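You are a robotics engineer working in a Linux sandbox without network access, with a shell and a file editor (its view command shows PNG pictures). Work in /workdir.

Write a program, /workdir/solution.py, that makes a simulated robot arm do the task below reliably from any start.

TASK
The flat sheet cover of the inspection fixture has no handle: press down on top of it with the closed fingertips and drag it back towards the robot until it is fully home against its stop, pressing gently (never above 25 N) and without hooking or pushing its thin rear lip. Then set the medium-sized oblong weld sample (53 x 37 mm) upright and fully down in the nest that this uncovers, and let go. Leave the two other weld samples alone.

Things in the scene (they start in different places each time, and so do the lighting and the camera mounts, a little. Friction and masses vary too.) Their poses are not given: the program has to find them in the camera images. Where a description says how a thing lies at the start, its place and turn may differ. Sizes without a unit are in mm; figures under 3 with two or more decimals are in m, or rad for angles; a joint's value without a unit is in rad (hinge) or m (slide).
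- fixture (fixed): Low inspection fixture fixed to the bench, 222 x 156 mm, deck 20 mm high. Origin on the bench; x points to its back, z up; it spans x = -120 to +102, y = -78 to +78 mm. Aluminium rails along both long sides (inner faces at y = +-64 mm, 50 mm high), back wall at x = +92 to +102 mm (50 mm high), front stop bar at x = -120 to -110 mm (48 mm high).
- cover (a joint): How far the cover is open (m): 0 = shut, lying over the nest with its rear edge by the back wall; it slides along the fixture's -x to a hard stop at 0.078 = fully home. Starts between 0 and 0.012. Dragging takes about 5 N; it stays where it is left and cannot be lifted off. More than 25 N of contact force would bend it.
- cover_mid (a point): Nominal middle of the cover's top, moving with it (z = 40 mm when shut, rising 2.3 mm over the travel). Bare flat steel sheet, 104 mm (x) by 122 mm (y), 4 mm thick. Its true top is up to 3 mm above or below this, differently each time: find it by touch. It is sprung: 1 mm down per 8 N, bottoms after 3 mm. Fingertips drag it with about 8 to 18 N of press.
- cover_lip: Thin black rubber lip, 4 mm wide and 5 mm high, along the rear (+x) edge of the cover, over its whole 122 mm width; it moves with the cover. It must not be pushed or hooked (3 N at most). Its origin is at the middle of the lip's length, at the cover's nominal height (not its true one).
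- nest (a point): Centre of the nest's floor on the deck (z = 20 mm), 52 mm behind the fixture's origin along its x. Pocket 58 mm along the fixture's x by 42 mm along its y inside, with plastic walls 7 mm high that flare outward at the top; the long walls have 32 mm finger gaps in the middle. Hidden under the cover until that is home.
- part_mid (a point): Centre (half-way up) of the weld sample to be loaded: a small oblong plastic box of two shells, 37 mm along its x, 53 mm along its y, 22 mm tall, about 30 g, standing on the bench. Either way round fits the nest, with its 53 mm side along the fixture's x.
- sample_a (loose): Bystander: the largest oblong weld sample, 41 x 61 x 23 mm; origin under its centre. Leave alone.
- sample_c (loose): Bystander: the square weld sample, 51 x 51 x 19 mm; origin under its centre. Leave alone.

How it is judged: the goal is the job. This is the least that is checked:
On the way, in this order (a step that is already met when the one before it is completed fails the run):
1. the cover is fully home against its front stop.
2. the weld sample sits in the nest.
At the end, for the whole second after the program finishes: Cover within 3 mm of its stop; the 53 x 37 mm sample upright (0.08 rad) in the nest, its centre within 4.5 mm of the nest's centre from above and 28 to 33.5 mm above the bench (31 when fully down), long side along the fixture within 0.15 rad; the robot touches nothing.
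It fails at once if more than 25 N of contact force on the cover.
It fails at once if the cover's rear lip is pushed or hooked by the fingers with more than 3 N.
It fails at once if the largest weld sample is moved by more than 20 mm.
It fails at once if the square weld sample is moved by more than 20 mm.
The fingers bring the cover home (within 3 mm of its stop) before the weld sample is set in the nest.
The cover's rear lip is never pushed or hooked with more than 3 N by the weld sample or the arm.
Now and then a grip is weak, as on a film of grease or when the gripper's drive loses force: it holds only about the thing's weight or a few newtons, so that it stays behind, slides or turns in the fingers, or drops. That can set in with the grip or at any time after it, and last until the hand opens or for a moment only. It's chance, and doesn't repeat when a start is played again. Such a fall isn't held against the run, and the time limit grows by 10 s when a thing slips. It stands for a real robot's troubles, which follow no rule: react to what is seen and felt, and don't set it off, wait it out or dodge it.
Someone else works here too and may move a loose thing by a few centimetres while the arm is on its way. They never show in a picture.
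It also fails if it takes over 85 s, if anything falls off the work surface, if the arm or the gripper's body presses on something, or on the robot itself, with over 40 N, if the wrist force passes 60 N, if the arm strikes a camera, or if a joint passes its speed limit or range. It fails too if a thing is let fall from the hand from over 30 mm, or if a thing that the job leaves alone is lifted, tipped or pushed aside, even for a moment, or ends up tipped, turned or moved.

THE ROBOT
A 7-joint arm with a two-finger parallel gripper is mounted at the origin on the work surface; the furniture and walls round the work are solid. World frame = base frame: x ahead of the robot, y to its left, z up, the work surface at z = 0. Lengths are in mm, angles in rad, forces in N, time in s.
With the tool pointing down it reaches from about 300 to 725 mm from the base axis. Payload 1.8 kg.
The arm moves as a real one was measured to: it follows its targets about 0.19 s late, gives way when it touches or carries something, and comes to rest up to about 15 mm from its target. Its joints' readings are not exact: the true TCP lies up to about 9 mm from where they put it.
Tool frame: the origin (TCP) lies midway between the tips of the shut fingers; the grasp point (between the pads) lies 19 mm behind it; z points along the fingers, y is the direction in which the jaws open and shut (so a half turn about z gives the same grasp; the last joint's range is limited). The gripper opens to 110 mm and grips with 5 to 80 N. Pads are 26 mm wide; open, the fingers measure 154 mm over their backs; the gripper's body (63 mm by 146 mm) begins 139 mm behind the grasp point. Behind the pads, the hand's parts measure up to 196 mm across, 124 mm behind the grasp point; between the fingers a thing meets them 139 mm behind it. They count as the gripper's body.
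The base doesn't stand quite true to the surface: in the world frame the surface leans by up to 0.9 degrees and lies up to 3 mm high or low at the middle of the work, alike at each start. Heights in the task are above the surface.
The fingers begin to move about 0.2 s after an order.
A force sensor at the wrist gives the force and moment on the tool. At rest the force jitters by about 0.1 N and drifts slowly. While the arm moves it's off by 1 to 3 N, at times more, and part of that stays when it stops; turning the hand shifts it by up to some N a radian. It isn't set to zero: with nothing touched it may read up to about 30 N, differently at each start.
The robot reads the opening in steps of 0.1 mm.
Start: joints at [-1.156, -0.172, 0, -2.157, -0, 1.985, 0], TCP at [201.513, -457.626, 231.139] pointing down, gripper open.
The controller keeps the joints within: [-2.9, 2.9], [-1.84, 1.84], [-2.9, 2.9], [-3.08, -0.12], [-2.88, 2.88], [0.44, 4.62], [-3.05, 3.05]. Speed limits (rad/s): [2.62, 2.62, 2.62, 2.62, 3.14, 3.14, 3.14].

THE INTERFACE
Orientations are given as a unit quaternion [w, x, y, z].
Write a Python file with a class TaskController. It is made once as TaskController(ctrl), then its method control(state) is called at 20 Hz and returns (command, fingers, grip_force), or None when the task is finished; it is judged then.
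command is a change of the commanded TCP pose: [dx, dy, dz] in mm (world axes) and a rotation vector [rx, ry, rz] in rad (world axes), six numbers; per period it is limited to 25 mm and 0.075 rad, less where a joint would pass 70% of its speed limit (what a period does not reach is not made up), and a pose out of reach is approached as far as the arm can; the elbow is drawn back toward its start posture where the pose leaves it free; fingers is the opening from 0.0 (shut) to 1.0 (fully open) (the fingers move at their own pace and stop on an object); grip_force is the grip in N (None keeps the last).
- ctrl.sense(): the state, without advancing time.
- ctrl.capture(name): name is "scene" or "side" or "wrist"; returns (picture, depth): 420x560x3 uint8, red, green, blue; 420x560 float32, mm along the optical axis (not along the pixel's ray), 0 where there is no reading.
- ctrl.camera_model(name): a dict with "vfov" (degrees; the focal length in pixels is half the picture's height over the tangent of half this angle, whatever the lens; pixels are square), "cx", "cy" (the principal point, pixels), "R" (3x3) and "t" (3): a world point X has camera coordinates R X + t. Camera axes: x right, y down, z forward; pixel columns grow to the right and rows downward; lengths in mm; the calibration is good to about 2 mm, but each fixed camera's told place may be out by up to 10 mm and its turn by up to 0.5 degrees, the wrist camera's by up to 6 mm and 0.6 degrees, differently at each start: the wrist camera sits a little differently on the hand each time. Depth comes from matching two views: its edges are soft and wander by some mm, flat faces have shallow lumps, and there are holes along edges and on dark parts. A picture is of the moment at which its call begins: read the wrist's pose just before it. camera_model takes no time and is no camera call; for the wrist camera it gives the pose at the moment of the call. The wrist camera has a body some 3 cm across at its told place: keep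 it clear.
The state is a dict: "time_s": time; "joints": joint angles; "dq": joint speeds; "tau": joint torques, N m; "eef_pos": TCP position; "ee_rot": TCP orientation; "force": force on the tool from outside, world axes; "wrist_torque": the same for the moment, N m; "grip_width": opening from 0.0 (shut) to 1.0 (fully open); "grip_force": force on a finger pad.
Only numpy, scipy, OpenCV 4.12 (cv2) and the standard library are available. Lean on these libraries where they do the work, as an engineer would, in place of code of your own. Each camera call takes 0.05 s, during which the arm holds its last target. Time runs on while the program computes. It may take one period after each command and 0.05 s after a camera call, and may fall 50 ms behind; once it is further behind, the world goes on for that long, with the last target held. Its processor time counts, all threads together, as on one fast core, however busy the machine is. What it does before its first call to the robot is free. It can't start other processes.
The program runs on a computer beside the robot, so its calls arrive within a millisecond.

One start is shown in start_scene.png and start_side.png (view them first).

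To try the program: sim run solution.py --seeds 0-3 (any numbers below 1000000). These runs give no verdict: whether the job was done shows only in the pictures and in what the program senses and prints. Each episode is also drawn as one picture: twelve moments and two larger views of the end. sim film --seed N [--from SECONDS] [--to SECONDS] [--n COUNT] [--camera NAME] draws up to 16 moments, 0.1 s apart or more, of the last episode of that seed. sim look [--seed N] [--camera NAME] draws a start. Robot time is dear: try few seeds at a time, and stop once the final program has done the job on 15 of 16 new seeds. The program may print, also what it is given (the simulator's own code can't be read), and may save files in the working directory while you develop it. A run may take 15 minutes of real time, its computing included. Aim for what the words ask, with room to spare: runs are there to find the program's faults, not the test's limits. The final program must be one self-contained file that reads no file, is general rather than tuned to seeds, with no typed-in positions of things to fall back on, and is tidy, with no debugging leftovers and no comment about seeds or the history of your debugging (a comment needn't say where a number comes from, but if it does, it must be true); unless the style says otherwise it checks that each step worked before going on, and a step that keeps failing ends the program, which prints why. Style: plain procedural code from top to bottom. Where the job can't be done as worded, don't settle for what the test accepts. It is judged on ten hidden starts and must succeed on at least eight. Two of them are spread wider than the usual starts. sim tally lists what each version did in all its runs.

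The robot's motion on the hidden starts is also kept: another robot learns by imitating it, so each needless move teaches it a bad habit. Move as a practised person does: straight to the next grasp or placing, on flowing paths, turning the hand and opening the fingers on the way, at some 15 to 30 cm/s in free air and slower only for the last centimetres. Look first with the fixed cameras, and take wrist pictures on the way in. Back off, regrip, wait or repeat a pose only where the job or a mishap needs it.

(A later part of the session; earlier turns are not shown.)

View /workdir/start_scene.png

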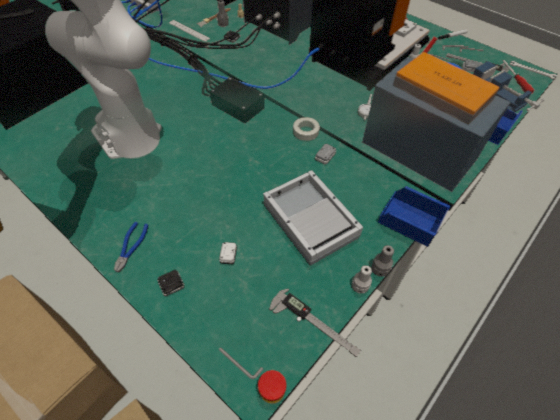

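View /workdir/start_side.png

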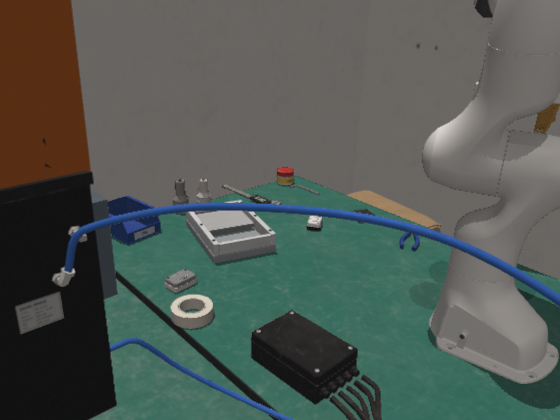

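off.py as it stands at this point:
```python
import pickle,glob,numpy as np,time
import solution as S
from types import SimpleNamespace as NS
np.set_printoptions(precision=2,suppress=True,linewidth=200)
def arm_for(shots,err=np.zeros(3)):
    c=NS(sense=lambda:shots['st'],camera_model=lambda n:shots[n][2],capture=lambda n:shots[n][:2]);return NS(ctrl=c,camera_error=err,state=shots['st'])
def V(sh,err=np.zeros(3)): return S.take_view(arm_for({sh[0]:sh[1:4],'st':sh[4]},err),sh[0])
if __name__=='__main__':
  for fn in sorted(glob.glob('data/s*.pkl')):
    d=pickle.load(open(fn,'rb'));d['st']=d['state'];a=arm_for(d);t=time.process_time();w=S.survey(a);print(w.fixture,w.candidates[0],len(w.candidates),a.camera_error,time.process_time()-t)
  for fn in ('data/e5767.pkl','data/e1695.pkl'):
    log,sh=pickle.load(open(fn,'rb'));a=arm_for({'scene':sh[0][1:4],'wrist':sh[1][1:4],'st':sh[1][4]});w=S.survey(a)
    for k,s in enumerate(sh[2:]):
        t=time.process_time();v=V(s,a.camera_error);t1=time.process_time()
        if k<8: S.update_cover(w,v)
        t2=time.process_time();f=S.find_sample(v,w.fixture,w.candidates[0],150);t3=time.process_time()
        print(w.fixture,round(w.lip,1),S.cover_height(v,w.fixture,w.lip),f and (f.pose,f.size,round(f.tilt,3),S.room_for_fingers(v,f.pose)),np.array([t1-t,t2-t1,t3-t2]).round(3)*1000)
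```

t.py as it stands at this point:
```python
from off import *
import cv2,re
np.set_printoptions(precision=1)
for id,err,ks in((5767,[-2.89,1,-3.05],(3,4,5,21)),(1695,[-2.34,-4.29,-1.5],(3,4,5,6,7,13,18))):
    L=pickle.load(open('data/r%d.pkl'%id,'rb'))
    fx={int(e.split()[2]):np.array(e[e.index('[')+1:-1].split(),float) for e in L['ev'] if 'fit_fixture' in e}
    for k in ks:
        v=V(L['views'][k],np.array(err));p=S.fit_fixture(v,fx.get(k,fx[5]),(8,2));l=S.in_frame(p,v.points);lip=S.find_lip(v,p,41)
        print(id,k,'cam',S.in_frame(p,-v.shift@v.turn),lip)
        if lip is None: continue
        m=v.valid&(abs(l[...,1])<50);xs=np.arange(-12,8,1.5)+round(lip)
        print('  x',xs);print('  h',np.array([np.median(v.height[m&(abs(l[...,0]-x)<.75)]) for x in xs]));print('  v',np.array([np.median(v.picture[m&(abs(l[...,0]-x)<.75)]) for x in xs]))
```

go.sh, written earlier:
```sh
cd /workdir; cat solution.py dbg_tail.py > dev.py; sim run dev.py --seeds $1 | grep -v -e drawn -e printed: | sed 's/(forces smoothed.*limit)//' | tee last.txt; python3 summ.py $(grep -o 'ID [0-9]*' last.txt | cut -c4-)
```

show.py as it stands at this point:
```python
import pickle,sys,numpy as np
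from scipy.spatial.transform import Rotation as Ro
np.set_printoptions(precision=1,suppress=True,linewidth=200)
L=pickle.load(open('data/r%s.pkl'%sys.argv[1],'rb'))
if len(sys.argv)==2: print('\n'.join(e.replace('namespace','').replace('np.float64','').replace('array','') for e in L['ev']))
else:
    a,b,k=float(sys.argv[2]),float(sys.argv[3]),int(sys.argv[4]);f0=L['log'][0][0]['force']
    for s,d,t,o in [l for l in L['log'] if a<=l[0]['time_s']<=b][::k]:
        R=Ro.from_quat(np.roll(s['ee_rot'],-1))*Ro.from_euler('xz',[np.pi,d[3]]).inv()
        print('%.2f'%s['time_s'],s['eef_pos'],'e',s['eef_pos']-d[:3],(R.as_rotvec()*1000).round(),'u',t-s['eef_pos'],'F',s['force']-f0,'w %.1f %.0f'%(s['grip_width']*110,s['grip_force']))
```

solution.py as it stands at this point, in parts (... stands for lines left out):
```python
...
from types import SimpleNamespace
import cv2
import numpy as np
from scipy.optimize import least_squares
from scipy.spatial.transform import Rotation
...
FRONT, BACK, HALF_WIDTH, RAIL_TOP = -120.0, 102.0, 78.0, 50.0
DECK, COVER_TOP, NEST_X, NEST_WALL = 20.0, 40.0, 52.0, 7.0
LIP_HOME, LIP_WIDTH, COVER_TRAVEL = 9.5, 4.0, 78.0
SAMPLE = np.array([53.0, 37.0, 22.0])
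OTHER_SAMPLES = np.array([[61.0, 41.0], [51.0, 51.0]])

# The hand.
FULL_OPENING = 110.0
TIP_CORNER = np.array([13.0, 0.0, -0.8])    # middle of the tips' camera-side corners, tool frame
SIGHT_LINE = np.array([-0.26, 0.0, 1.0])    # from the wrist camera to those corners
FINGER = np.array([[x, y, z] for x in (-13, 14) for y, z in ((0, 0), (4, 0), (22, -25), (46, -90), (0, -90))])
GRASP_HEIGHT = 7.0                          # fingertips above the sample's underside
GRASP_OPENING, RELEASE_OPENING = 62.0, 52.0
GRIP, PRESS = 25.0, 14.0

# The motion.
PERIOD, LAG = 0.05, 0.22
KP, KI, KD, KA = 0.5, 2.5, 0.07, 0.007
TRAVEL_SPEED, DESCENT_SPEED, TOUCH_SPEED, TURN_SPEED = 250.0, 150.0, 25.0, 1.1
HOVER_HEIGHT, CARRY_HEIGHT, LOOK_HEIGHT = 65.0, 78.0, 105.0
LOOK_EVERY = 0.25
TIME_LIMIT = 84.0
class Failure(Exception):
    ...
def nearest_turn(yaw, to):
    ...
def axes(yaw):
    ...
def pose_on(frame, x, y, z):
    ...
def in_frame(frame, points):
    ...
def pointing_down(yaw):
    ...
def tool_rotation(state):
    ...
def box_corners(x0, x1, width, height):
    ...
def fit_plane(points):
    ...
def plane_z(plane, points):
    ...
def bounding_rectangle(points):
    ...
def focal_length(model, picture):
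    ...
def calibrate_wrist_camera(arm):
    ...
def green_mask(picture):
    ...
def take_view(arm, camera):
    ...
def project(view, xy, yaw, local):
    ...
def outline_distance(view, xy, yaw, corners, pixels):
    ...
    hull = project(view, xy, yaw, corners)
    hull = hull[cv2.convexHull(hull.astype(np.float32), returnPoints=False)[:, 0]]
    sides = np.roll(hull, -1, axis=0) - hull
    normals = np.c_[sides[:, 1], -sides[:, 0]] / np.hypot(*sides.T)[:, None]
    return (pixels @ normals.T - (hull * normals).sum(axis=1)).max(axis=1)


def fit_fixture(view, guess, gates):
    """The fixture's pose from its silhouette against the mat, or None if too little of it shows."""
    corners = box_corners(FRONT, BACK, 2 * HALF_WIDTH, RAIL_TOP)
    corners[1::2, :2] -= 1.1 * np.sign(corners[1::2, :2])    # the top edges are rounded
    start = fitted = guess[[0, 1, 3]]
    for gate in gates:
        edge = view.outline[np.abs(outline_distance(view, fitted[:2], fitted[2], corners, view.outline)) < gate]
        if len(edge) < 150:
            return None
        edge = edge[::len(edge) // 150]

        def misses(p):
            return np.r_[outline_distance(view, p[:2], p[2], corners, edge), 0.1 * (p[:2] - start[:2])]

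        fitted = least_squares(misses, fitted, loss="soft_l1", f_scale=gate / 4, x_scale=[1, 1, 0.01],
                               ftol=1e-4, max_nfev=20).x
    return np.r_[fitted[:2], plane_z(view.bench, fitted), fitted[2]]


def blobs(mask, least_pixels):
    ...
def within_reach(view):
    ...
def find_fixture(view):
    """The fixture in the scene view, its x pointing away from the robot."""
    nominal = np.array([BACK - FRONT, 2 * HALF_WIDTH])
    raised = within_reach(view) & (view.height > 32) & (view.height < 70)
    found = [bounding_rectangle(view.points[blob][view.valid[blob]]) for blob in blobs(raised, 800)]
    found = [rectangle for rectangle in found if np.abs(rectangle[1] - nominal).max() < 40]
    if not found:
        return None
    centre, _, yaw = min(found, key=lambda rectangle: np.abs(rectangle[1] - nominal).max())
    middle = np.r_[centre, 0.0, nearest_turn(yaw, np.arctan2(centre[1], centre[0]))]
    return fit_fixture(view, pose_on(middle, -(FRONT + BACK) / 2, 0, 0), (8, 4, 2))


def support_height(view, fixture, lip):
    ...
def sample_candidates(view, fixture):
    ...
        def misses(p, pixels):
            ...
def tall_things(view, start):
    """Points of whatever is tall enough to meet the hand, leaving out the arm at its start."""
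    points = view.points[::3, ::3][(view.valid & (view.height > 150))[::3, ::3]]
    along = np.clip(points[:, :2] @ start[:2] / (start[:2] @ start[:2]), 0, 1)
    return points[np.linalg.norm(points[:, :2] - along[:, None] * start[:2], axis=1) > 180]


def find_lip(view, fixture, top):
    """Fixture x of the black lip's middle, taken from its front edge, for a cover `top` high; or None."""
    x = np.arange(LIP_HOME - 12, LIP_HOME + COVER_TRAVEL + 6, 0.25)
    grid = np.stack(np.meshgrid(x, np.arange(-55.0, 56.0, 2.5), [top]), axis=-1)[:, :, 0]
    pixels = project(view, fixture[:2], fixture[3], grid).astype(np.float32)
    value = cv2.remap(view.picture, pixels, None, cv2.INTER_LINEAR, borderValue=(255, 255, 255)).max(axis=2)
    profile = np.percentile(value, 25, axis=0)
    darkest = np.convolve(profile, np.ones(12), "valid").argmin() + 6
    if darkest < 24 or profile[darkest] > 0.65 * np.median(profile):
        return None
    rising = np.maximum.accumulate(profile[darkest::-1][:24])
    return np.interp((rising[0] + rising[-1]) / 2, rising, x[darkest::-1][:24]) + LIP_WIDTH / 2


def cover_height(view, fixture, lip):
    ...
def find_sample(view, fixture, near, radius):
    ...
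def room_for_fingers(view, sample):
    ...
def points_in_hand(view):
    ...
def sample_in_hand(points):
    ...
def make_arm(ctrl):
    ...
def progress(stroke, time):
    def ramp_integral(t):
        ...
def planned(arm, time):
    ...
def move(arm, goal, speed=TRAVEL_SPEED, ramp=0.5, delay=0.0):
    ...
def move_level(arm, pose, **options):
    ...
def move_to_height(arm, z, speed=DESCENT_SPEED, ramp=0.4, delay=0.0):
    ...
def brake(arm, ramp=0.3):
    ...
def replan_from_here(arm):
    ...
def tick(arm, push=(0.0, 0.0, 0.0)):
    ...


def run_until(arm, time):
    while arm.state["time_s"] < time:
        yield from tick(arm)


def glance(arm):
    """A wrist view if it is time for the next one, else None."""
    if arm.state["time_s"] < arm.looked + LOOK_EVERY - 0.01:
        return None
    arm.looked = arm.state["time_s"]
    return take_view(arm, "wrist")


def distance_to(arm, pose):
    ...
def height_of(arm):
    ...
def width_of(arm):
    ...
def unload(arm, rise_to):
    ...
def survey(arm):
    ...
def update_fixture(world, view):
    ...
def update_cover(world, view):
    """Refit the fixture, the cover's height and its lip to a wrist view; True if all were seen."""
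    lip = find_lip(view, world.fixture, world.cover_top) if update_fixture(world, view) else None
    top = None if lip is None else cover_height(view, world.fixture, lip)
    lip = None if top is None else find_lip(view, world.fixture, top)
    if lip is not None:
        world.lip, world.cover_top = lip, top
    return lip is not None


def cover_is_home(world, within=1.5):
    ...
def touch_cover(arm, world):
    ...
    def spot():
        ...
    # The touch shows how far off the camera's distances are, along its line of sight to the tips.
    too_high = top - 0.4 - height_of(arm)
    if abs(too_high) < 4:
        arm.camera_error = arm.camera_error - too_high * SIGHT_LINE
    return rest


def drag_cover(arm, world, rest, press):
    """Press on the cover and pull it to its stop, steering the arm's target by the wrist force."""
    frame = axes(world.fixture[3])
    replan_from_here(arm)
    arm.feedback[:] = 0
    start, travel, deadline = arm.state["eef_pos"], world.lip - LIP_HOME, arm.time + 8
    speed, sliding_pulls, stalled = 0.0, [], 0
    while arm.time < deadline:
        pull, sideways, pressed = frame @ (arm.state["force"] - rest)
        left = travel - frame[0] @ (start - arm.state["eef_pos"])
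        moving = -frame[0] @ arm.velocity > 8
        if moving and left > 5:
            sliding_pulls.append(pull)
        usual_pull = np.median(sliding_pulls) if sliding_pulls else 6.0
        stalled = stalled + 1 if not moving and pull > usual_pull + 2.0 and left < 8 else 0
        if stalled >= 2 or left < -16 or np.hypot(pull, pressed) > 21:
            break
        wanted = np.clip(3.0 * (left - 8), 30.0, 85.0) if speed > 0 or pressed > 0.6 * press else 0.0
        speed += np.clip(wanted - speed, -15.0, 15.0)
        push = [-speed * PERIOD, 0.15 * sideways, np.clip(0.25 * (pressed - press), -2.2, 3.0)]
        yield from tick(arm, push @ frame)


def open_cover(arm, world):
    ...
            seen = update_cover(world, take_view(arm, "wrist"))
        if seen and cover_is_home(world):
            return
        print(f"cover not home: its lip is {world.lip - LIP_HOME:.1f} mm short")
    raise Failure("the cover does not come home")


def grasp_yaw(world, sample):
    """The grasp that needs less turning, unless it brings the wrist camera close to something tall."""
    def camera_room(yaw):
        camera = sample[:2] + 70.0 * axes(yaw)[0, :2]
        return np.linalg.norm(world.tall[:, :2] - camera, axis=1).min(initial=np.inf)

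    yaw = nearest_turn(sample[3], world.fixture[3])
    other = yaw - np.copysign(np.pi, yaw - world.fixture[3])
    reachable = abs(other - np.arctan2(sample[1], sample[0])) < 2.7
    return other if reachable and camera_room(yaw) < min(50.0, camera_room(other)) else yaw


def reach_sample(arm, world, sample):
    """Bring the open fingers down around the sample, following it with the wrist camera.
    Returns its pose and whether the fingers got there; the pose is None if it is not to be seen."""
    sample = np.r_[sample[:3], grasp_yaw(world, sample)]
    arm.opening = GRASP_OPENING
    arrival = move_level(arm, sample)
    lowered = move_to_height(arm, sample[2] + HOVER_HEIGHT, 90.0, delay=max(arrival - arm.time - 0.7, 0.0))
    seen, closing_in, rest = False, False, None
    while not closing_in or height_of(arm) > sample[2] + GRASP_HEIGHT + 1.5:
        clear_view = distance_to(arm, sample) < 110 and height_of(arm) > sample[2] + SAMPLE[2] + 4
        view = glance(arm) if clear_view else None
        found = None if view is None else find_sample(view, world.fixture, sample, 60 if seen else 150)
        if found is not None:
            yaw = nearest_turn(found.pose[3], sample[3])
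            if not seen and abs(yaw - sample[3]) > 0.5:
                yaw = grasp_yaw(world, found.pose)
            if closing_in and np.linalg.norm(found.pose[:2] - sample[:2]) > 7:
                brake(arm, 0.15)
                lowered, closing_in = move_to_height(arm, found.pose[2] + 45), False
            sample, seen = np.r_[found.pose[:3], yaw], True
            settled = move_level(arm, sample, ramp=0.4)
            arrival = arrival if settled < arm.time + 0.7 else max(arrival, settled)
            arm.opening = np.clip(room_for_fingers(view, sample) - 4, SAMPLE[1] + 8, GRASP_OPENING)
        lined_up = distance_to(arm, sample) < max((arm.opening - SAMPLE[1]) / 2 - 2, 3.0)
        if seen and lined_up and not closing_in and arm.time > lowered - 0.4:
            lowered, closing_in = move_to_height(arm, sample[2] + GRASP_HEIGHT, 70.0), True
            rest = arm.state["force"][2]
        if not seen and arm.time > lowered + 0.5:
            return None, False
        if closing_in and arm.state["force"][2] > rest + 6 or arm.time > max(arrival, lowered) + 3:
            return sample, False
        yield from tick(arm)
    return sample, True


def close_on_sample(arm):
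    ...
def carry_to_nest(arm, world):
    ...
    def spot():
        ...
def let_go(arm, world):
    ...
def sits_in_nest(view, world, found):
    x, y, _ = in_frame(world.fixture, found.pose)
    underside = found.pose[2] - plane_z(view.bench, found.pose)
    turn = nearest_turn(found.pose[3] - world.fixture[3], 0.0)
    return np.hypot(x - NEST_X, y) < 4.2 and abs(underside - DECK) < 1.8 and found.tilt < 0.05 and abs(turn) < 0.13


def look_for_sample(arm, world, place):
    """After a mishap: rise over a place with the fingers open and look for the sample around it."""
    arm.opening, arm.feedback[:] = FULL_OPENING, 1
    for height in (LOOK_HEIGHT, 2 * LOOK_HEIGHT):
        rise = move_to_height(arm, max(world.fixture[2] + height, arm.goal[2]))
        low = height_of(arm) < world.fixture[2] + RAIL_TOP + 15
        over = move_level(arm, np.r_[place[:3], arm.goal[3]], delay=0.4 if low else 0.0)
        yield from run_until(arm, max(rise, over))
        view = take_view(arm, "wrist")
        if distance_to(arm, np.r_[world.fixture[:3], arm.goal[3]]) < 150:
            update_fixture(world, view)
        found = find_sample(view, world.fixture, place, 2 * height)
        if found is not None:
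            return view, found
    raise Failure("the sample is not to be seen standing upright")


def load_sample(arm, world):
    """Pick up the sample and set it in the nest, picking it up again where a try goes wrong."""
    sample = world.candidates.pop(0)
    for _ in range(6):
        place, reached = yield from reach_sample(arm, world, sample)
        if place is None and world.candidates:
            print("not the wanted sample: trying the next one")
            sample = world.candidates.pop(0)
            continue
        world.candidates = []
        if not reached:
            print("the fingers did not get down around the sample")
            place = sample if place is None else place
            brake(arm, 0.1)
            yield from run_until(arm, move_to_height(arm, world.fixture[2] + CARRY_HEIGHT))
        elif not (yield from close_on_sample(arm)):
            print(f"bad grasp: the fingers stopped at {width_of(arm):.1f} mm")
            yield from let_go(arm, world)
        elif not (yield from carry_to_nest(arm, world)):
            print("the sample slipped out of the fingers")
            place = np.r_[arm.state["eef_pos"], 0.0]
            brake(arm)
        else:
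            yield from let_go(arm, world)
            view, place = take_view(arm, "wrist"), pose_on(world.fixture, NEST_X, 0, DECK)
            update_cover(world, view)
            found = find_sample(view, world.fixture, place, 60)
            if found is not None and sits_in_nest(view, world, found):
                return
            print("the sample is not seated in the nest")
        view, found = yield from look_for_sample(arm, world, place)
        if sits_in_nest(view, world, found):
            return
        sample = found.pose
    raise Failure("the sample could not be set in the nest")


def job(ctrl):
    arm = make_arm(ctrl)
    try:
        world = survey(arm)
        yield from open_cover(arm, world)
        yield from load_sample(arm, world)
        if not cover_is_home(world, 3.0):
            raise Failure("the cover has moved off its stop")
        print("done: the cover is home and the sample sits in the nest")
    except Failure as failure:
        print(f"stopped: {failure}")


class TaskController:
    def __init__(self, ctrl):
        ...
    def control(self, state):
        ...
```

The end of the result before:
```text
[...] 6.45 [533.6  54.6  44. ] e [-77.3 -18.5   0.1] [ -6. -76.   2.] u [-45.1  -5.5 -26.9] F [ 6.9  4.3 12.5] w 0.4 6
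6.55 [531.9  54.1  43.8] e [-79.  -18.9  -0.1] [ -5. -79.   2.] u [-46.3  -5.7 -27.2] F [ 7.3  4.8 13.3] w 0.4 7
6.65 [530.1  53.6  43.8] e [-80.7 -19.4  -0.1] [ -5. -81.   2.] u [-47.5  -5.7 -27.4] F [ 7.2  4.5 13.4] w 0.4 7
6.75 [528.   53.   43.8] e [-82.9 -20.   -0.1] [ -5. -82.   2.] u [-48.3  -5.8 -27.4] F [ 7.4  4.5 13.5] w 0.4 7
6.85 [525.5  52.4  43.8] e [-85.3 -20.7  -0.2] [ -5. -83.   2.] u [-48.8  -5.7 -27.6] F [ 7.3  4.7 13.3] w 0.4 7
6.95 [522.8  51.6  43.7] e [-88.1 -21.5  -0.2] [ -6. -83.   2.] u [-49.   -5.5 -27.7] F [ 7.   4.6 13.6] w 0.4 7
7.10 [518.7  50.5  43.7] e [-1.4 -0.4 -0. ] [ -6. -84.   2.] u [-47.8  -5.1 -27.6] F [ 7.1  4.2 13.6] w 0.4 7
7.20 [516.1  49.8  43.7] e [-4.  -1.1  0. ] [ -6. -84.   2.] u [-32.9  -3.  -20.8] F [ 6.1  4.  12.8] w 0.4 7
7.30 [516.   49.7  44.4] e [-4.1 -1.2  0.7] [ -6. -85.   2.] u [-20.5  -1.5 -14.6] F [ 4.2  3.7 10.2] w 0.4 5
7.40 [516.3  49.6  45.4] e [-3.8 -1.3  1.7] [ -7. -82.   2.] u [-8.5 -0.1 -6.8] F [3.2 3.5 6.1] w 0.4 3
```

```bash
cd /workdir; python3 show.py 5259 | sed -n '/>> reach/,/>> carry/p' | cut -c1-110; python3 show.py 5259 7.5 18 3; cat > fin.py <<'E'
from off import *
import cv2,sys
T=[]
for id in sys.argv[1:]:
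    L=pickle.load(open('data/r%s.pkl'%id,'rb'));ar=lambda e:np.array(e[e.index('[')+1:-1].split(),float)
    err=ar([e for e in L['ev'] if 'calibrate' in e][-1]);p=ar([e for e in L['ev'] if 'fit_fixture' in e and '[' in e][-1])
    v=V(L['views'][-1],err);p=S.fit_fixture(v,p,(8,2))
    X,Y=np.meshgrid(np.arange(0,100,.3),np.arange(40,-40,-.3))
    uv=S.project(v,p[:2],p[3],np.stack([X,Y,0*X+41],-1)).astype('f4');o=cv2.remap(v.picture,uv,None,cv2.INTER_LINEAR)[...,::-1].copy()
    cv2.rectangle(o,(int(23/.3),int(19/.3)),(int(81/.3),int(61/.3)),(0,0,255));cv2.line(o,(25,0),(25,300),(0,255,255));cv2.putText(o,id,(220,20),0,.6,(0,255,255),2);T.append(o)
while len(T)%4: T.append(T[0]*0)
cv2.imwrite('a.png',np.vstack([np.hstack(T[i:i+4]) for i in range(0,len(T),4)]))
E
python3 fin.py 1695 430 5259 13044
```

View /workdir/a.png

```text
7.75 >> reach_sample
8.90 find_sample 7 None
9.15 find_sample 8 None
9.40 find_sample 9 None
9.65 find_sample 10 (pose=([537.4 , 327.92,   8.79,   1.64]), tilt=(0.004671245551421881), mismatch=(0.9288851
9.65 room_for_fingers 10 318.9895448582399
9.90 find_sample 11 (pose=([536.92, 329.01,   8.87,   1.65]), tilt=(0.0007483320246052687), mismatch=(3.220899
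9.90 room_for_fingers 11 318.6378034727579
10.15 find_sample 12 (pose=([536.47, 328.72,   8.97,   1.63]), tilt=(0.003970407884304767), mismatch=(1.269567
10.15 room_for_fingers 12 317.13783183328803
10.40 find_sample 13 (pose=([536.68, 328.24,   8.95,   1.68]), tilt=(0.004620791303736617), mismatch=(2.023269
10.40 room_for_fingers 13 316.3919501012389
10.65 find_sample 14 (pose=([536.97, 328.11,   9.03,   1.69]), tilt=(0.006823414058658948), mismatch=(0.922797
10.65 room_for_fingers 14 315.1765534522583
10.90 find_sample 15 (pose=([536.73, 328.62,   8.99,   1.67]), tilt=(0.004553170025350864), mismatch=(1.688611
10.90 room_for_fingers 15 316.65658456146315
11.45 << reach_sample (([536.73, 328.62,   8.99,  -1.48]), True)
11.45 >> close_on_sample
11.85 << close_on_sample True
11.85 >> carry_to_nest
7.50 [516.3 112.6  49.4] e [-4.2 -0.6  2.5] [ -2. -78. -17.] u [-2.   0.2 -2.4] F [1.3 0.6 3.3] w 0.4 2
7.65 [515.5 110.4  51.4] e [-4.9 -2.9  4.5] [-10. -47. -17.] u [4.9 2.9 9.2] F [-1.1 -0.2 -0.7] w 0.4 0
7.80 [521.9 109.3  58.3] e [ 1.4 -3.9  7.2] [-12. -35. -18.] u [-3.   5.2 18.3] F [-0.4 -0.9 -0.7] w 0.4 0
7.95 [525.  110.4  68.2] e [ 4.5 -2.8  1.5] [-13. -24. -19.] u [-6.6  8.9 30.3] F [-0.7 -0.2 -0.6] w 0.4 0
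8.10 [526.4 115.2  84.5] e [ 5.8  1.  -4.3] [-10. -17. -19.] u [-7.  12.6 29.4] F [-0.2 -0.3 -0.7] w 45.6 0
8.25 [527.9 122.7 104.2] e [ 6.4  0.7 -1.3] [ -9. -20. -26.] u [-8.5 23.3 10.8] F [-0.8 -0.2  0.5] w 61.3 0
8.40 [527.5 137.5 114.4] e [ 4.2 -0.8  3.5] [ -7. -21. -18.] u [-4.5 30.4 -2.7] F [-0.6 -1.5  0.9] w 62.0 0
8.55 [526.4 157.8 115.2] e [ 0.7 -1.1  4.2] [ -5. -21. -10.] u [ 0.6 31.  -3.3] F [-0.2 -0.3 -0.2] w 62.0 0
8.70 [527.2 179.4 113.6] e [-0.7 -0.2  2.6] [ -3. -17.  -8.] u [ 2.5 29.1 -0.5] F [-0.4  0.3 -0.4] w 62.0 0
8.90 [531.1 206.7 113.4] e [-0.  -0.6  2.4] [  0. -15.  -6.] u [-0.5 23.1 -1. ] F [ 0.2 -0.8 -0.7] w 62.0 0
9.05 [532.3 225.9 113. ] e [-1.2 -2.1  2. ] [  2. -13.  18.] u [ 2.5 30.2 -1.7] F [ 0.   0.4 -0.8] w 62.0 0
9.25 [535.3 254.5 112.4] e [-1.3 -1.3  1.4] [  6. -12.   6.] u [ 2.5 28.9 -8.7] F [-0.3  0.2  0.4] w 62.0 0
9.45 [537.7 281.5 105.7] e [-1.9 -1.7 -0.4] [  7. -10.   6.] u [  2.9  19.4 -14.8] F [-0.4 -0.1  0.5] w 62.0 0
9.65 [537.7 297.   91.7] e [-4.1 -5.3  1.4] [ 1.  2. 20.] u [  5.   12.7 -15.3] F [-0.1 -0.2  0. ] w 62.0 0
9.80 [536.7 303.2  78.6] e [-5.6 -3.5  1.8] [-4. 12. 13.] u [  8.2  13.6 -13. ] F [-0.1 -0.  -0.1] w 62.0 0
10.00 [538.2 309.4  65.1] e [-3.6  0.1  1.2] [-1. 10.  4.] u [ 3.7 13.2 -3.4] F [ 0.2 -0.3 -1. ] w 62.0 0
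10.20 [536.8 316.2  61.7] e [-1.7 -7.1 -0.2] [-2. 10.  3.] u [ 3.8 22.4  1.2] F [ 0.  -0.7 -0.3] w 62.0 0
10.40 [535.4 329.9  63.9] e [-1.7  1.3  2. ] [3. 4. 0.] u [ 5.   3.9 -5.5] F [-0.1  0.8 -0.2] w 62.0 0
10.55 [534.5 330.3  61.4] e [-2.3  1.4 -0.2] [ 0.  6. -1.] u [ 8.5  2.3 -8.2] F [-0.4  0.3 -0. ] w 62.0 0
10.75 [538.7 327.2  55.4] e [ 2.2 -1.5 -0.2] [ 0.  2. -3.] u [ -0.1   7.9 -14.9] F [ 0.6 -0.6 -0.3] w 62.0 0
10.95 [538.2 330.5  44.1] e [1.6 2.1 1.9] [  2.   2. -17.] u [  2.    1.  -19.3] F [ 0.1  0.3 -0.4] w 62.0 0
11.10 [538.1 330.8  32. ] e [1.3 2.6 0.3] [  2.   3. -16.] u [  1.4   0.5 -12.2] F [ 0.3 -0.2 -0.5] w 62.0 0
11.25 [537.7 330.   22.4] e [0.8 1.9 0.5] [  2.   5. -17.] u [ 2.   1.6 -7.1] F [-0.3  0.  -0.7] w 62.0 0
11.40 [538.1 330.   17.6] e [1.2 1.6 1. ] [ 3.  4. -7.] u [ 0.6  1.1 -4. ] F [ 0.2 -0.1 -0.7] w 62.0 0
11.55 [537.8 329.3  15.7] e [ 1.   0.7 -0.3] [1. 4. 2.] u [ 0.7  2.  -0.8] F [-0.1 -0.4 -0.4] w 62.0 0
11.70 [538.1 329.4  15.7] e [ 1.3  0.8 -0.3] [1. 2. 3.] u [-0.3  1.2 -1.3] F [ 0.  -0.3 -0.2] w 52.9 0
11.85 [538.3 329.6  15.7] e [ 1.5  1.  -0.3] [1. 1. 4.] u [-1.1  0.6 -1.2] F [-0.2 -0.3  0.3] w 34.9 25
12.00 [538.3 329.6  15.7] e [ 1.5  0.9 -0.3] [0. 1. 4.] u [-1.6  0.3  5.2] F [-0.  -0.1  0.7] w 34.9 25
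12.15 [538.7 329.6  16.4] e [ 1.9  1.  -0. ] [ 0. -1.  4.] u [-2.7 -0.1 16.9] F [-0.1 -0.3 -1. ] w 34.9 25
12.30 [541.6 330.8  22.8] e [ 4.9  2.2 -1.3] [  4. -10.   4.] u [-7.4 -4.9 30. ] F [-0.5 -0.2 -1. ] w 34.9 25
12.45 [542.7 329.6  37.8] e [ 5.9  1.  -5.2] [  5. -14.   3.] u [ -6.9 -10.9  35.1] F [ 0.6 -0.1 -1.5] w 34.9 25
12.60 [542.5 324.   59.5] e [ 4.6 -1.7 -5.6] [  1. -15.  16.] u [  0.7 -17.2  23.9] F [-0.3  0.1 -0.1] w 34.9 25
12.80 [549.3 307.4  80.8] e [ 4.3 -0.9 -1.7] [  0. -18.  15.] u [  1.1 -24.9   4.1] F [-0.1 -0.2  0.5] w 34.9 25
13.00 [561.5 280.1  83.7] e [ 4.7  0.7 -0.3] [ -2. -15. -13.] u [ -0.7 -23.8   0.4] F [ 0.   0.8 -0.5] w 34.9 25
13.15 [571.3 255.5  82.3] e [ 5.4 -1.5 -1.7] [ -3. -12. -17.] u [ -0.1 -27.4   4.1] F [ 0.5 -0.1 -0.8] w 34.9 25
13.35 [583.9 224.4  82. ] e [ 5.8 -2.8 -1.9] [ -2. -10.  -6.] u [ -1.2 -26.4   4.3] F [ 0.  -1.   0.6] w 34.9 25
13.55 [593.6 195.4  82. ] e [ 3.4 -2.  -2. ] [-1. -8.  5.] u [  1.4 -25.6   4.8] F [-0.9 -0.6 -1.5] w 34.9 25
13.75 [602.6 166.2  82.4] e [ 0.1 -1.4 -1.5] [ 1. -7.  1.] u [  3.7 -19.3   4.6] F [-1.  -0.6  0.3] w 34.9 25
13.90 [609.3 145.5  84.9] e [-2.9  0.2  0.9] [  2.  -7. -17.] u [  7.4 -16.9   0.2] F [-0.7 -0.5 -0.9] w 34.9 25
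14.10 [618.  126.8  86.3] e [-4.2  2.3  2.3] [  3.  -7. -21.] u [ 3.1 -6.9 -3.2] F [-1.  -0.3 -0.2] w 34.9 25
14.30 [622.2 120.7  83.2] e [-2.1  1.  -0.8] [ 3. -4. -9.] u [-2.1 -0.6 -4.6] F [-0.2 -0.3 -0.5] w 34.9 25
14.50 [620.7 121.3  78.2] e [-2.7  2.2 -1.5] [ 3.  3. -2.] u [ 0.6 -3.8 -7. ] F [-0.5  0.1 -0.3] w 34.9 25
14.65 [618.5 120.9  72.5] e [-4.3  2.2  2.9] [ 1. 12. -1.] u [  5.   -4.1 -16.6] F [-0.6 -0.2  0.1] w 34.9 25
14.85 [619.7 120.7  59.8] e [-3.   2.6  4. ] [ 1. 14.  1.] u [  3.6  -5.5 -10.2] F [-1.  -0.4 -0.2] w 34.9 25
15.00 [620.9 119.6  51.9] e [-1.7  1.6 -0.3] [ 0. 14.  0.] u [ 2.8 -4.2 -1.3] F [-0.7 -0.  -1.3] w 34.9 25
15.15 [622.3 119.   50.5] e [-0.2  0.9 -1.5] [ 1. 11. -1.] u [ 1.3 -3.7 -1.8] F [-0.3  0.1  0. ] w 34.9 25
15.30 [623.7 119.   50.4] e [1.4 0.9 0.4] [ 1.  6. -1.] u [-1.5 -4.4 -7.2] F [-0.5 -0.1  0. ] w 34.9 25
15.45 [622.7 118.3  47.4] e [0.5 0.1 1.1] [ 1.  5. -1.] u [ 0.5 -3.2 -8.3] F [-0.8 -0.1 -0.2] w 34.9 25
15.60 [621.8 118.   43.1] e [-0.4 -0.2  0.6] [ 1.  3. -1.] u [ 1.8 -2.8 -7.2] F [-0.6  0.3 -0.8] w 34.9 25
15.75 [621.9 118.1  39.4] e [-0.3 -0.   0.6] [ 0.  2. -0.] u [ 1.7 -2.9 -7.8] F [-0.3 -0.  -0.3] w 34.9 25
15.90 [622.2 118.1  35.6] e [-0.  -0.1  0.6] [-0.  1.  0.] u [ 1.4 -2.9 -8. ] F [-0.9  0.1 -0.5] w 34.9 25
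16.05 [622.8 118.1  33.5] e [0.5 0.1 0.1] [-1. -1.  0.] u [ 0.8 -2.9 -8.3] F [-1.2 -0.   2.3] w 34.9 25
16.20 [623.4 118.1  33.5] e [1.1 0.  0. ] [-1. -3.  0.] u [ 0.2 -2.9 -8.3] F [-1.2  0.1  2.8] w 34.9 25
16.35 [623.2 117.7  31.7] e [-0.4 -0.3 -1.7] [-2. -2.  1.] u [ 0.4 -0.7  2.7] F [-0.5 -0.1 -0.5] w 50.9 0
16.50 [623.1 118.4  31.7] e [-0.4  0.4 -1.7] [-2. -3.  2.] u [ 0.4 -0.4 15.4] F [-0.8 -0.2 -0.6] w 52.0 0
16.65 [626.1 120.6  37.8] e [2.5 2.6 0.1] [ -1. -12.   5.] u [-3.7 -3.2 25.7] F [-1.  -0.1 -0.7] w 52.0 0
16.80 [628.5 121.1  51.2] e [ 4.9  3.1 -2. ] [ -1. -19.   6.] u [-8.6 -4.2 31.6] F [-0.1  0.4 -1.4] w 52.0 0
16.95 [627.9 119.8  70.8] e [ 4.3  1.7 -4.4] [ -4. -17.   4.] u [-6.5 -1.5 25.1] F [-0.8  0.5  0.1] w 52.0 0
```

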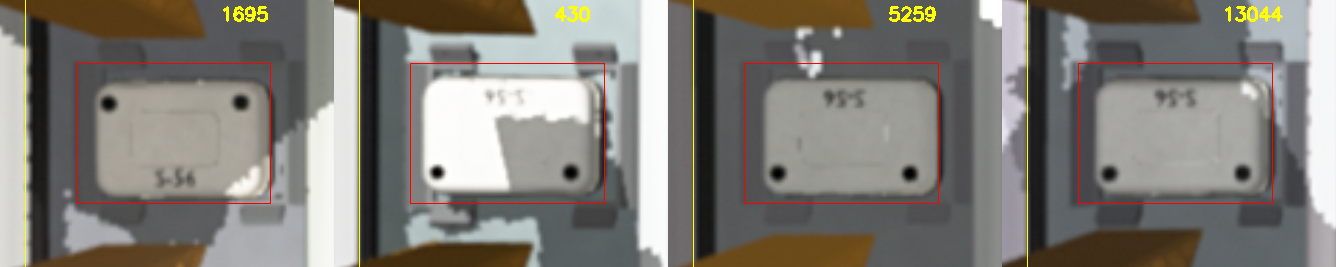

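```bash
cd /workdir; cat > t.py <<'E'
from off import *
import cv2
T=[]
for id in (1695,430,5259,13044):
    L=pickle.load(open('data/r%s.pkl'%id,'rb'));ar=lambda e:np.array(e[e.index('[')+1:-1].split(),float)
    err=ar([e for e in L['ev'] if 'calibrate' in e][-1]);e=[e for e in L['ev'] if 'fit_fixture' in e and '[' in e][-2];v=V(L['views'][int(e.split()[2])],err);p=S.fit_fixture(v,ar(e),(8,2))
    te=float([e for e in L['ev'] if '<< carry' in e][0].split()[0])
    print(id,err,[S.in_frame(p,l[0]['eef_pos']) for l in L['log'] if te-.6<l[0]['time_s']<te+.3][::4])
    v=V(L['views'][-4],err);X,Y=np.meshgrid(np.arange(-40,40,.2),np.arange(-30,30,.2));W=v.tcp+v.tool.apply(np.stack([X,Y,0*X-14],-1).reshape(-1,3));C=W@v.turn.T+v.shift
    uv=(C[:,:2]/C[:,2:]*v.focal+v.centre).reshape(X.shape+(2,)).astype('f4');o=cv2.remap(v.picture,uv,None,cv2.INTER_LINEAR)[...,::-1].copy();cv2.rectangle(o,(200-132,150-87),(200+132,150+87),(0,0,255));T.append(o)
cv2.imwrite('a.png',np.hstack(T))
E
python3 t.py
```

View /workdir/a.png

```text
1695 [-2.34 -4.29 -1.5 ] [array([51.67, -0.58, 40.38]), array([53.26, -0.86, 34.42]), array([52.28, -0.64, 28.05]), array([52.11, -1.05, 25.24]), array([52.53, -1.3 , 25.14])]
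430 [-3.44  1.57 -1.01] [array([49.93, -0.99, 44.06]), array([50.84, -0.49, 38.85]), array([50.83, -0.35, 32.78]), array([51.97, -0.15, 29.51]), array([52.46, -0.07, 29.35])]
5259 [ 0.68 -0.23 -4.59] [array([51.89,  0.12, 41.31]), array([50.87, -0.14, 35.7 ]), array([51.42, -0.  , 30.85]), array([52.03, -0.07, 27.47]), array([52.77, -0.17, 27.36])]
13044 [ 2.12 -0.02  2.26] [array([51.37,  0.52, 40.33]), array([49.63, -0.16, 34.49]), array([49.83, -0.25, 29.03]), array([51.22,  0.04, 28.53]), array([51.48,  0.15, 28.18])]
```

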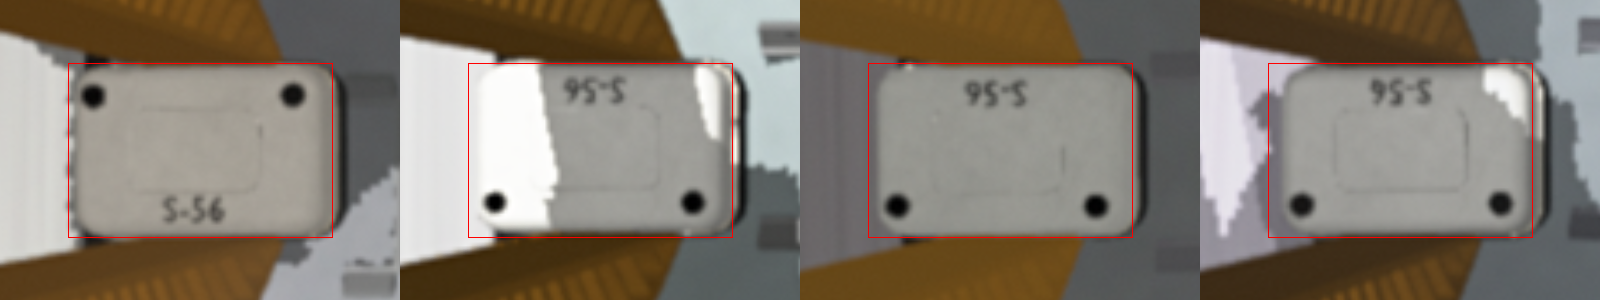

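```bash
cd /workdir; cat > ed.py <<'E'
s=open('solution.py').read()
def rep(a,b):
    global s
    assert s.count(a)==1,(s.count(a),a)
    s=s.replace(a,b)
def between(a,b,new):
    global s
    i=s.index(a);j=s.index(b,i);s=s[:i]+new+s[j:]
def save(): open('solution.py','w').write(s)
E
python3 - <<'E'
from ed import *
rep('GRASP_OPENING, RELEASE_OPENING = 62.0, 52.0','LOOK_OPENING, GRASP_OPENING, RELEASE_OPENING = 90.0, 62.0, 52.0')
rep('GRIP, PRESS = 25.0, 14.0','GRIP, PRESS, FIRM_PRESS = 25.0, 15.0, 18.0')
between('def find_lip','    rising =','''def find_lip(view, fixture, top, at_most):
    """Fixture x of the black lip's middle, taken from its front edge, for a cover `top` high; or None."""
    x = np.arange(LIP_HOME - 14, min(at_most + 4, LIP_HOME + COVER_TRAVEL + 4), 0.25)
    grid = np.stack(np.meshgrid(x, np.arange(-55.0, 56.0, 2.5), [top]), axis=-1)[:, :, 0]
    pixels = project(view, fixture[:2], fixture[3], grid).astype(np.float32)
    value = cv2.remap(view.picture, pixels, None, cv2.INTER_LINEAR).max(axis=2)
    value[cv2.remap(view.cut_off.astype(np.uint8), pixels, None, cv2.INTER_NEAREST, borderValue=1) > 0] = 255
    profile = np.percentile(value, 20, axis=0)
    darkest = np.convolve(profile, np.ones(12), "valid").argmin() + 6
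    if darkest < 24 or profile[darkest] > 0.7 * profile[darkest - 24]:
        return None
''')
rep('find_lip(view, world.fixture, world.cover_top) if','find_lip(view, world.fixture, world.cover_top, world.lip + 12) if')
rep('find_lip(view, world.fixture, top)\n','find_lip(view, world.fixture, top, lip + 4)\n')
between('def glance','    arm.looked = arm','''def glance(arm, every=LOOK_EVERY):
    """A wrist view if it is time for the next one, else None."""
    if arm.state["time_s"] < arm.looked + every - 0.01:
        return None
''')
between('def drag_cover','def grasp_yaw','''def drag_cover(arm, world, rest):
    """Press on the cover and pull it to its stop, steering the arm's target by the wrist force
    and watching the lip. True once the lip is seen to be home."""
    def tips_x():
        return in_frame(world.fixture, arm.state["eef_pos"])[0]

    frame = axes(world.fixture[3])
    replan_from_here(arm)
    arm.feedback[:] = 0
    first_gap = gap = world.lip - tips_x()
    speed, press, arm.looked, deadline = 0.0, PRESS, arm.time + 0.8, arm.time + 8
    while arm.time < deadline and gap < first_gap + 30:
        pull, sideways, pressed = frame @ (arm.state["force"] - rest)
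        left = tips_x() + gap - LIP_HOME
        # At the stop the pull rises until the fingertips slide on.
        at_stop = left < -3 or np.hypot(pull, pressed) > 21.5
        view = glance(arm, 0.0 if at_stop else 0.6) if at_stop or left > 12 else None
        if view is not None and update_cover(world, view):
            gap = world.lip - in_frame(world.fixture, view.tcp)[0]
            if at_stop and cover_is_home(world):
                return True
            if gap > first_gap + 6:
                press = FIRM_PRESS
        elif at_stop:
            break
        wanted = np.clip(3.0 * (left - 8), 30.0, 85.0) if speed > 0 or pressed > 0.6 * press else 0.0
        speed = 0.0 if at_stop else speed + np.clip(wanted - speed, -15.0, 15.0)
        step = speed * PERIOD * (1 if view is None else 2)
        yield from tick(arm, [-step, 0.15 * sideways, np.clip(0.25 * (pressed - press), -2.2, 3.0)] @ frame)
    return False


def open_cover(arm, world):
    """Drag the cover home and see that it is; returns with the hand on its way up."""
    for _ in range(4):
        rest = yield from touch_cover(arm, world)
        home = yield from drag_cover(arm, world, rest)
        risen = yield from unload(arm, world.fixture[2] + LOOK_HEIGHT)
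        if not home:
            yield from run_until(arm, risen)
            world.lip = LIP_HOME + COVER_TRAVEL
            home = update_cover(world, take_view(arm, "wrist")) and cover_is_home(world)
        if home:
            return
        print("the cover is not home yet")
    raise Failure("the cover does not come home")


''')
rep('''    arm.opening = GRASP_OPENING
    arrival''','''    arm.opening = LOOK_OPENING
    arrival''')
rep('abs(underside - DECK) < 1.8','-1.5 < underside - DECK < 2.4')
between('def look_for_sample','def job','''def look_for_sample(arm, world, place):
    """After a mishap: rise over a place with the fingers open and look for the sample around it."""
    arm.opening, arm.feedback[:] = LOOK_OPENING, 1
    for height in (LOOK_HEIGHT, 2 * LOOK_HEIGHT):
        rise = move_to_height(arm, max(world.fixture[2] + height, arm.goal[2]))
        low = height_of(arm) < world.fixture[2] + RAIL_TOP + 15
        over = move_level(arm, np.r_[place[:3], arm.goal[3]], delay=0.4 if low else 0.0)
        yield from run_until(arm, max(rise, over))
        view = take_view(arm, "wrist")
        if np.linalg.norm(view.tcp[:2] - world.fixture[:2]) < 150:
            update_cover(world, view)
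        found = find_sample(view, world.fixture, place, 2 * height)
        if found is not None:
            return view, found
    return view, None


def load_sample(arm, world):
    """Pick up the sample and set it in the nest, picking it up again where a try goes wrong."""
    sample = world.candidates.pop(0)
    for _ in range(6):
        place, reached = yield from reach_sample(arm, world, sample)
        if place is not None:
            world.candidates = []
        if place is None:
            print("the sample is not where it was")
            place = sample
        elif not reached:
            print("the fingers did not get down around the sample")
            brake(arm, 0.1)
            yield from run_until(arm, move_to_height(arm, world.fixture[2] + CARRY_HEIGHT) - 0.3)
        elif not (yield from close_on_sample(arm)):
            print(f"bad grasp: the fingers stopped at {width_of(arm):.1f} mm")
            yield from let_go(arm, world)
        elif not (yield from carry_to_nest(arm, world)):
            print("the sample slipped out of the fingers")
            place = arm.state["eef_pos"]
            brake(arm)
        else:
            yield from let_go(arm, world)
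            view, place = take_view(arm, "wrist"), pose_on(world.fixture, NEST_X, 0, DECK)
            update_cover(world, view)
            found = find_sample(view, world.fixture, place, 60)
            if found is not None and sits_in_nest(view, world, found):
                return
            print("the sample is not seated in the nest")
        view, found = yield from look_for_sample(arm, world, place)
        if found is None and not world.candidates:
            raise Failure("the sample is not to be seen standing upright")
        if found is not None and sits_in_nest(view, world, found):
            return
        sample = world.candidates.pop(0) if found is None else found.pose
    raise Failure("the sample could not be set in the nest")


''')
rep('''            raise Failure("the cover has moved off its stop")
''','''            print("the cover has moved off its stop")
            yield from open_cover(arm, world)
            yield from run_until(arm, arm.time + 0.8)
''')
save()
E
bash go.sh 5-12
```

```text
seed 5: ran (18.37 s, 0.12 s of it while the program computed)
  peaks : {'wrist_N': 17.01, 'joint_speed': 0.25}
    done: the cover is home and the sample sits in the nest
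    ID 2604
seed 6: ran (17.85 s, 0.05 s of it while the program computed)
  peaks : {'wrist_N': 16.54, 'joint_speed': 0.31}
    done: the cover is home and the sample sits in the nest
    ID 5884
seed 7: ran (16.45 s, 0.05 s of it while the program computed)
  peaks : {'wrist_N': 16.64, 'joint_speed': 0.51}
    done: the cover is home and the sample sits in the nest
    ID 3116
seed 8: ran (25.12 s, 0.07 s of it while the program computed)
  peaks : {'wrist_N': 16.28, 'joint_speed': 0.21}; upsets: ['sample_b was moved 16 mm at 8.7 s']
    the sample is not seated in the nest
    the sample is not seated in the nest
    done: the cover is home and the sample sits in the nest
    ID 205
seed 9: ran (17.15 s, 0.05 s of it while the program computed)
  peaks : {'wrist_N': 15.98, 'joint_speed': 0.31}; upsets: ['sample_b was moved 22 mm at 2.4 s']
    done: the cover is home and the sample sits in the nest
    ID 5829
seed 10: ran (17.4 s, 0.05 s of it while the program computed)
  peaks : {'wrist_N': 17.02, 'joint_speed': 0.53}
    done: the cover is home and the sample sits in the nest
    ID 3708
seed 11: ran (17.15 s, 0.05 s of it while the program computed)
  peaks : {'wrist_N': 16.4, 'joint_speed': 0.52}
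    done: the cover is home and the sample sits in the nest
    ID 8719
seed 12: ran (17.15 s, 0.05 s of it while the program computed)
  peaks : {'wrist_N': 16.55, 'joint_speed': 0.45}
    done: the cover is home and the sample sits in the nest
    ID 4469
8 run
2604 T16.9 drag 2.4s Fmax 17.5 lip 81.89 ['10.79'] 10.79 hand [['-0.1', '6.7']] [['-0.3', '6.7']] grip 25 room [110] final (array([ 1.4, -2.4,  1.1]), -0.01, 0.004)
5884 T16.4 drag 2.2s Fmax 17.5 lip 85.54 ['10.97'] 10.97 hand [['0.0', '7.4']] [['-0.0', '7.3']] grip 25 room [152] final (array([-0.3, -1.5,  1. ]), -0.02, 0.004)
3116 T15.0 drag 2.2s Fmax 17.6 lip 80.08 ['11.53'] 11.53 hand [['0.6', '5.8']] [['0.5', '5.8']] grip 25 room [110] final (array([ 0.7, -0.4,  0.9]), -0.01, 0.008)
205 T23.6 drag 2.3s Fmax 17.0 lip 80.55 ['10.07'] 10.02 hand [['2.4', '7.2']] [['2.4', '6.7']] grip 25 room [95] final (array([-2.6, -2.8,  2.7]), -0.01, 0.041)
5829 T15.7 drag 2.1s Fmax 16.5 lip 79.24 ['10.26'] 10.26 hand [['0.0', '7.6']] [['-0.1', '7.8']] grip 25 room [232] final (array([ 0.2, -3.2,  2.9]), -0.01, 0.047)
3708 T15.9 drag 2.5s Fmax 16.6 lip 86.55 ['11.4'] 11.4 hand [['2.5', '6.8']] [['2.2', '6.8']] grip 25 room [110] final (array([-0.1, -0.1,  0.9]), 0.06, 0.005)
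8719 T15.7 drag 2.2s Fmax 16.3 lip 78.16 ['10.37'] 10.37 hand [['0.2', '6.6']] [['0.3', '6.6']] grip 25 room [393] final (array([ 0.3, -1.2,  1.2]), -0.0, 0.003)
4469 T15.7 drag 2.1s Fmax 18.2 lip 76.05 ['9.925'] 9.925 hand [['2.4', '7.1']] [['2.0', '7.2']] grip 25 room [151] final (array([ 0.8, -1.8,  1.1]), -0.0, 0.007)
```

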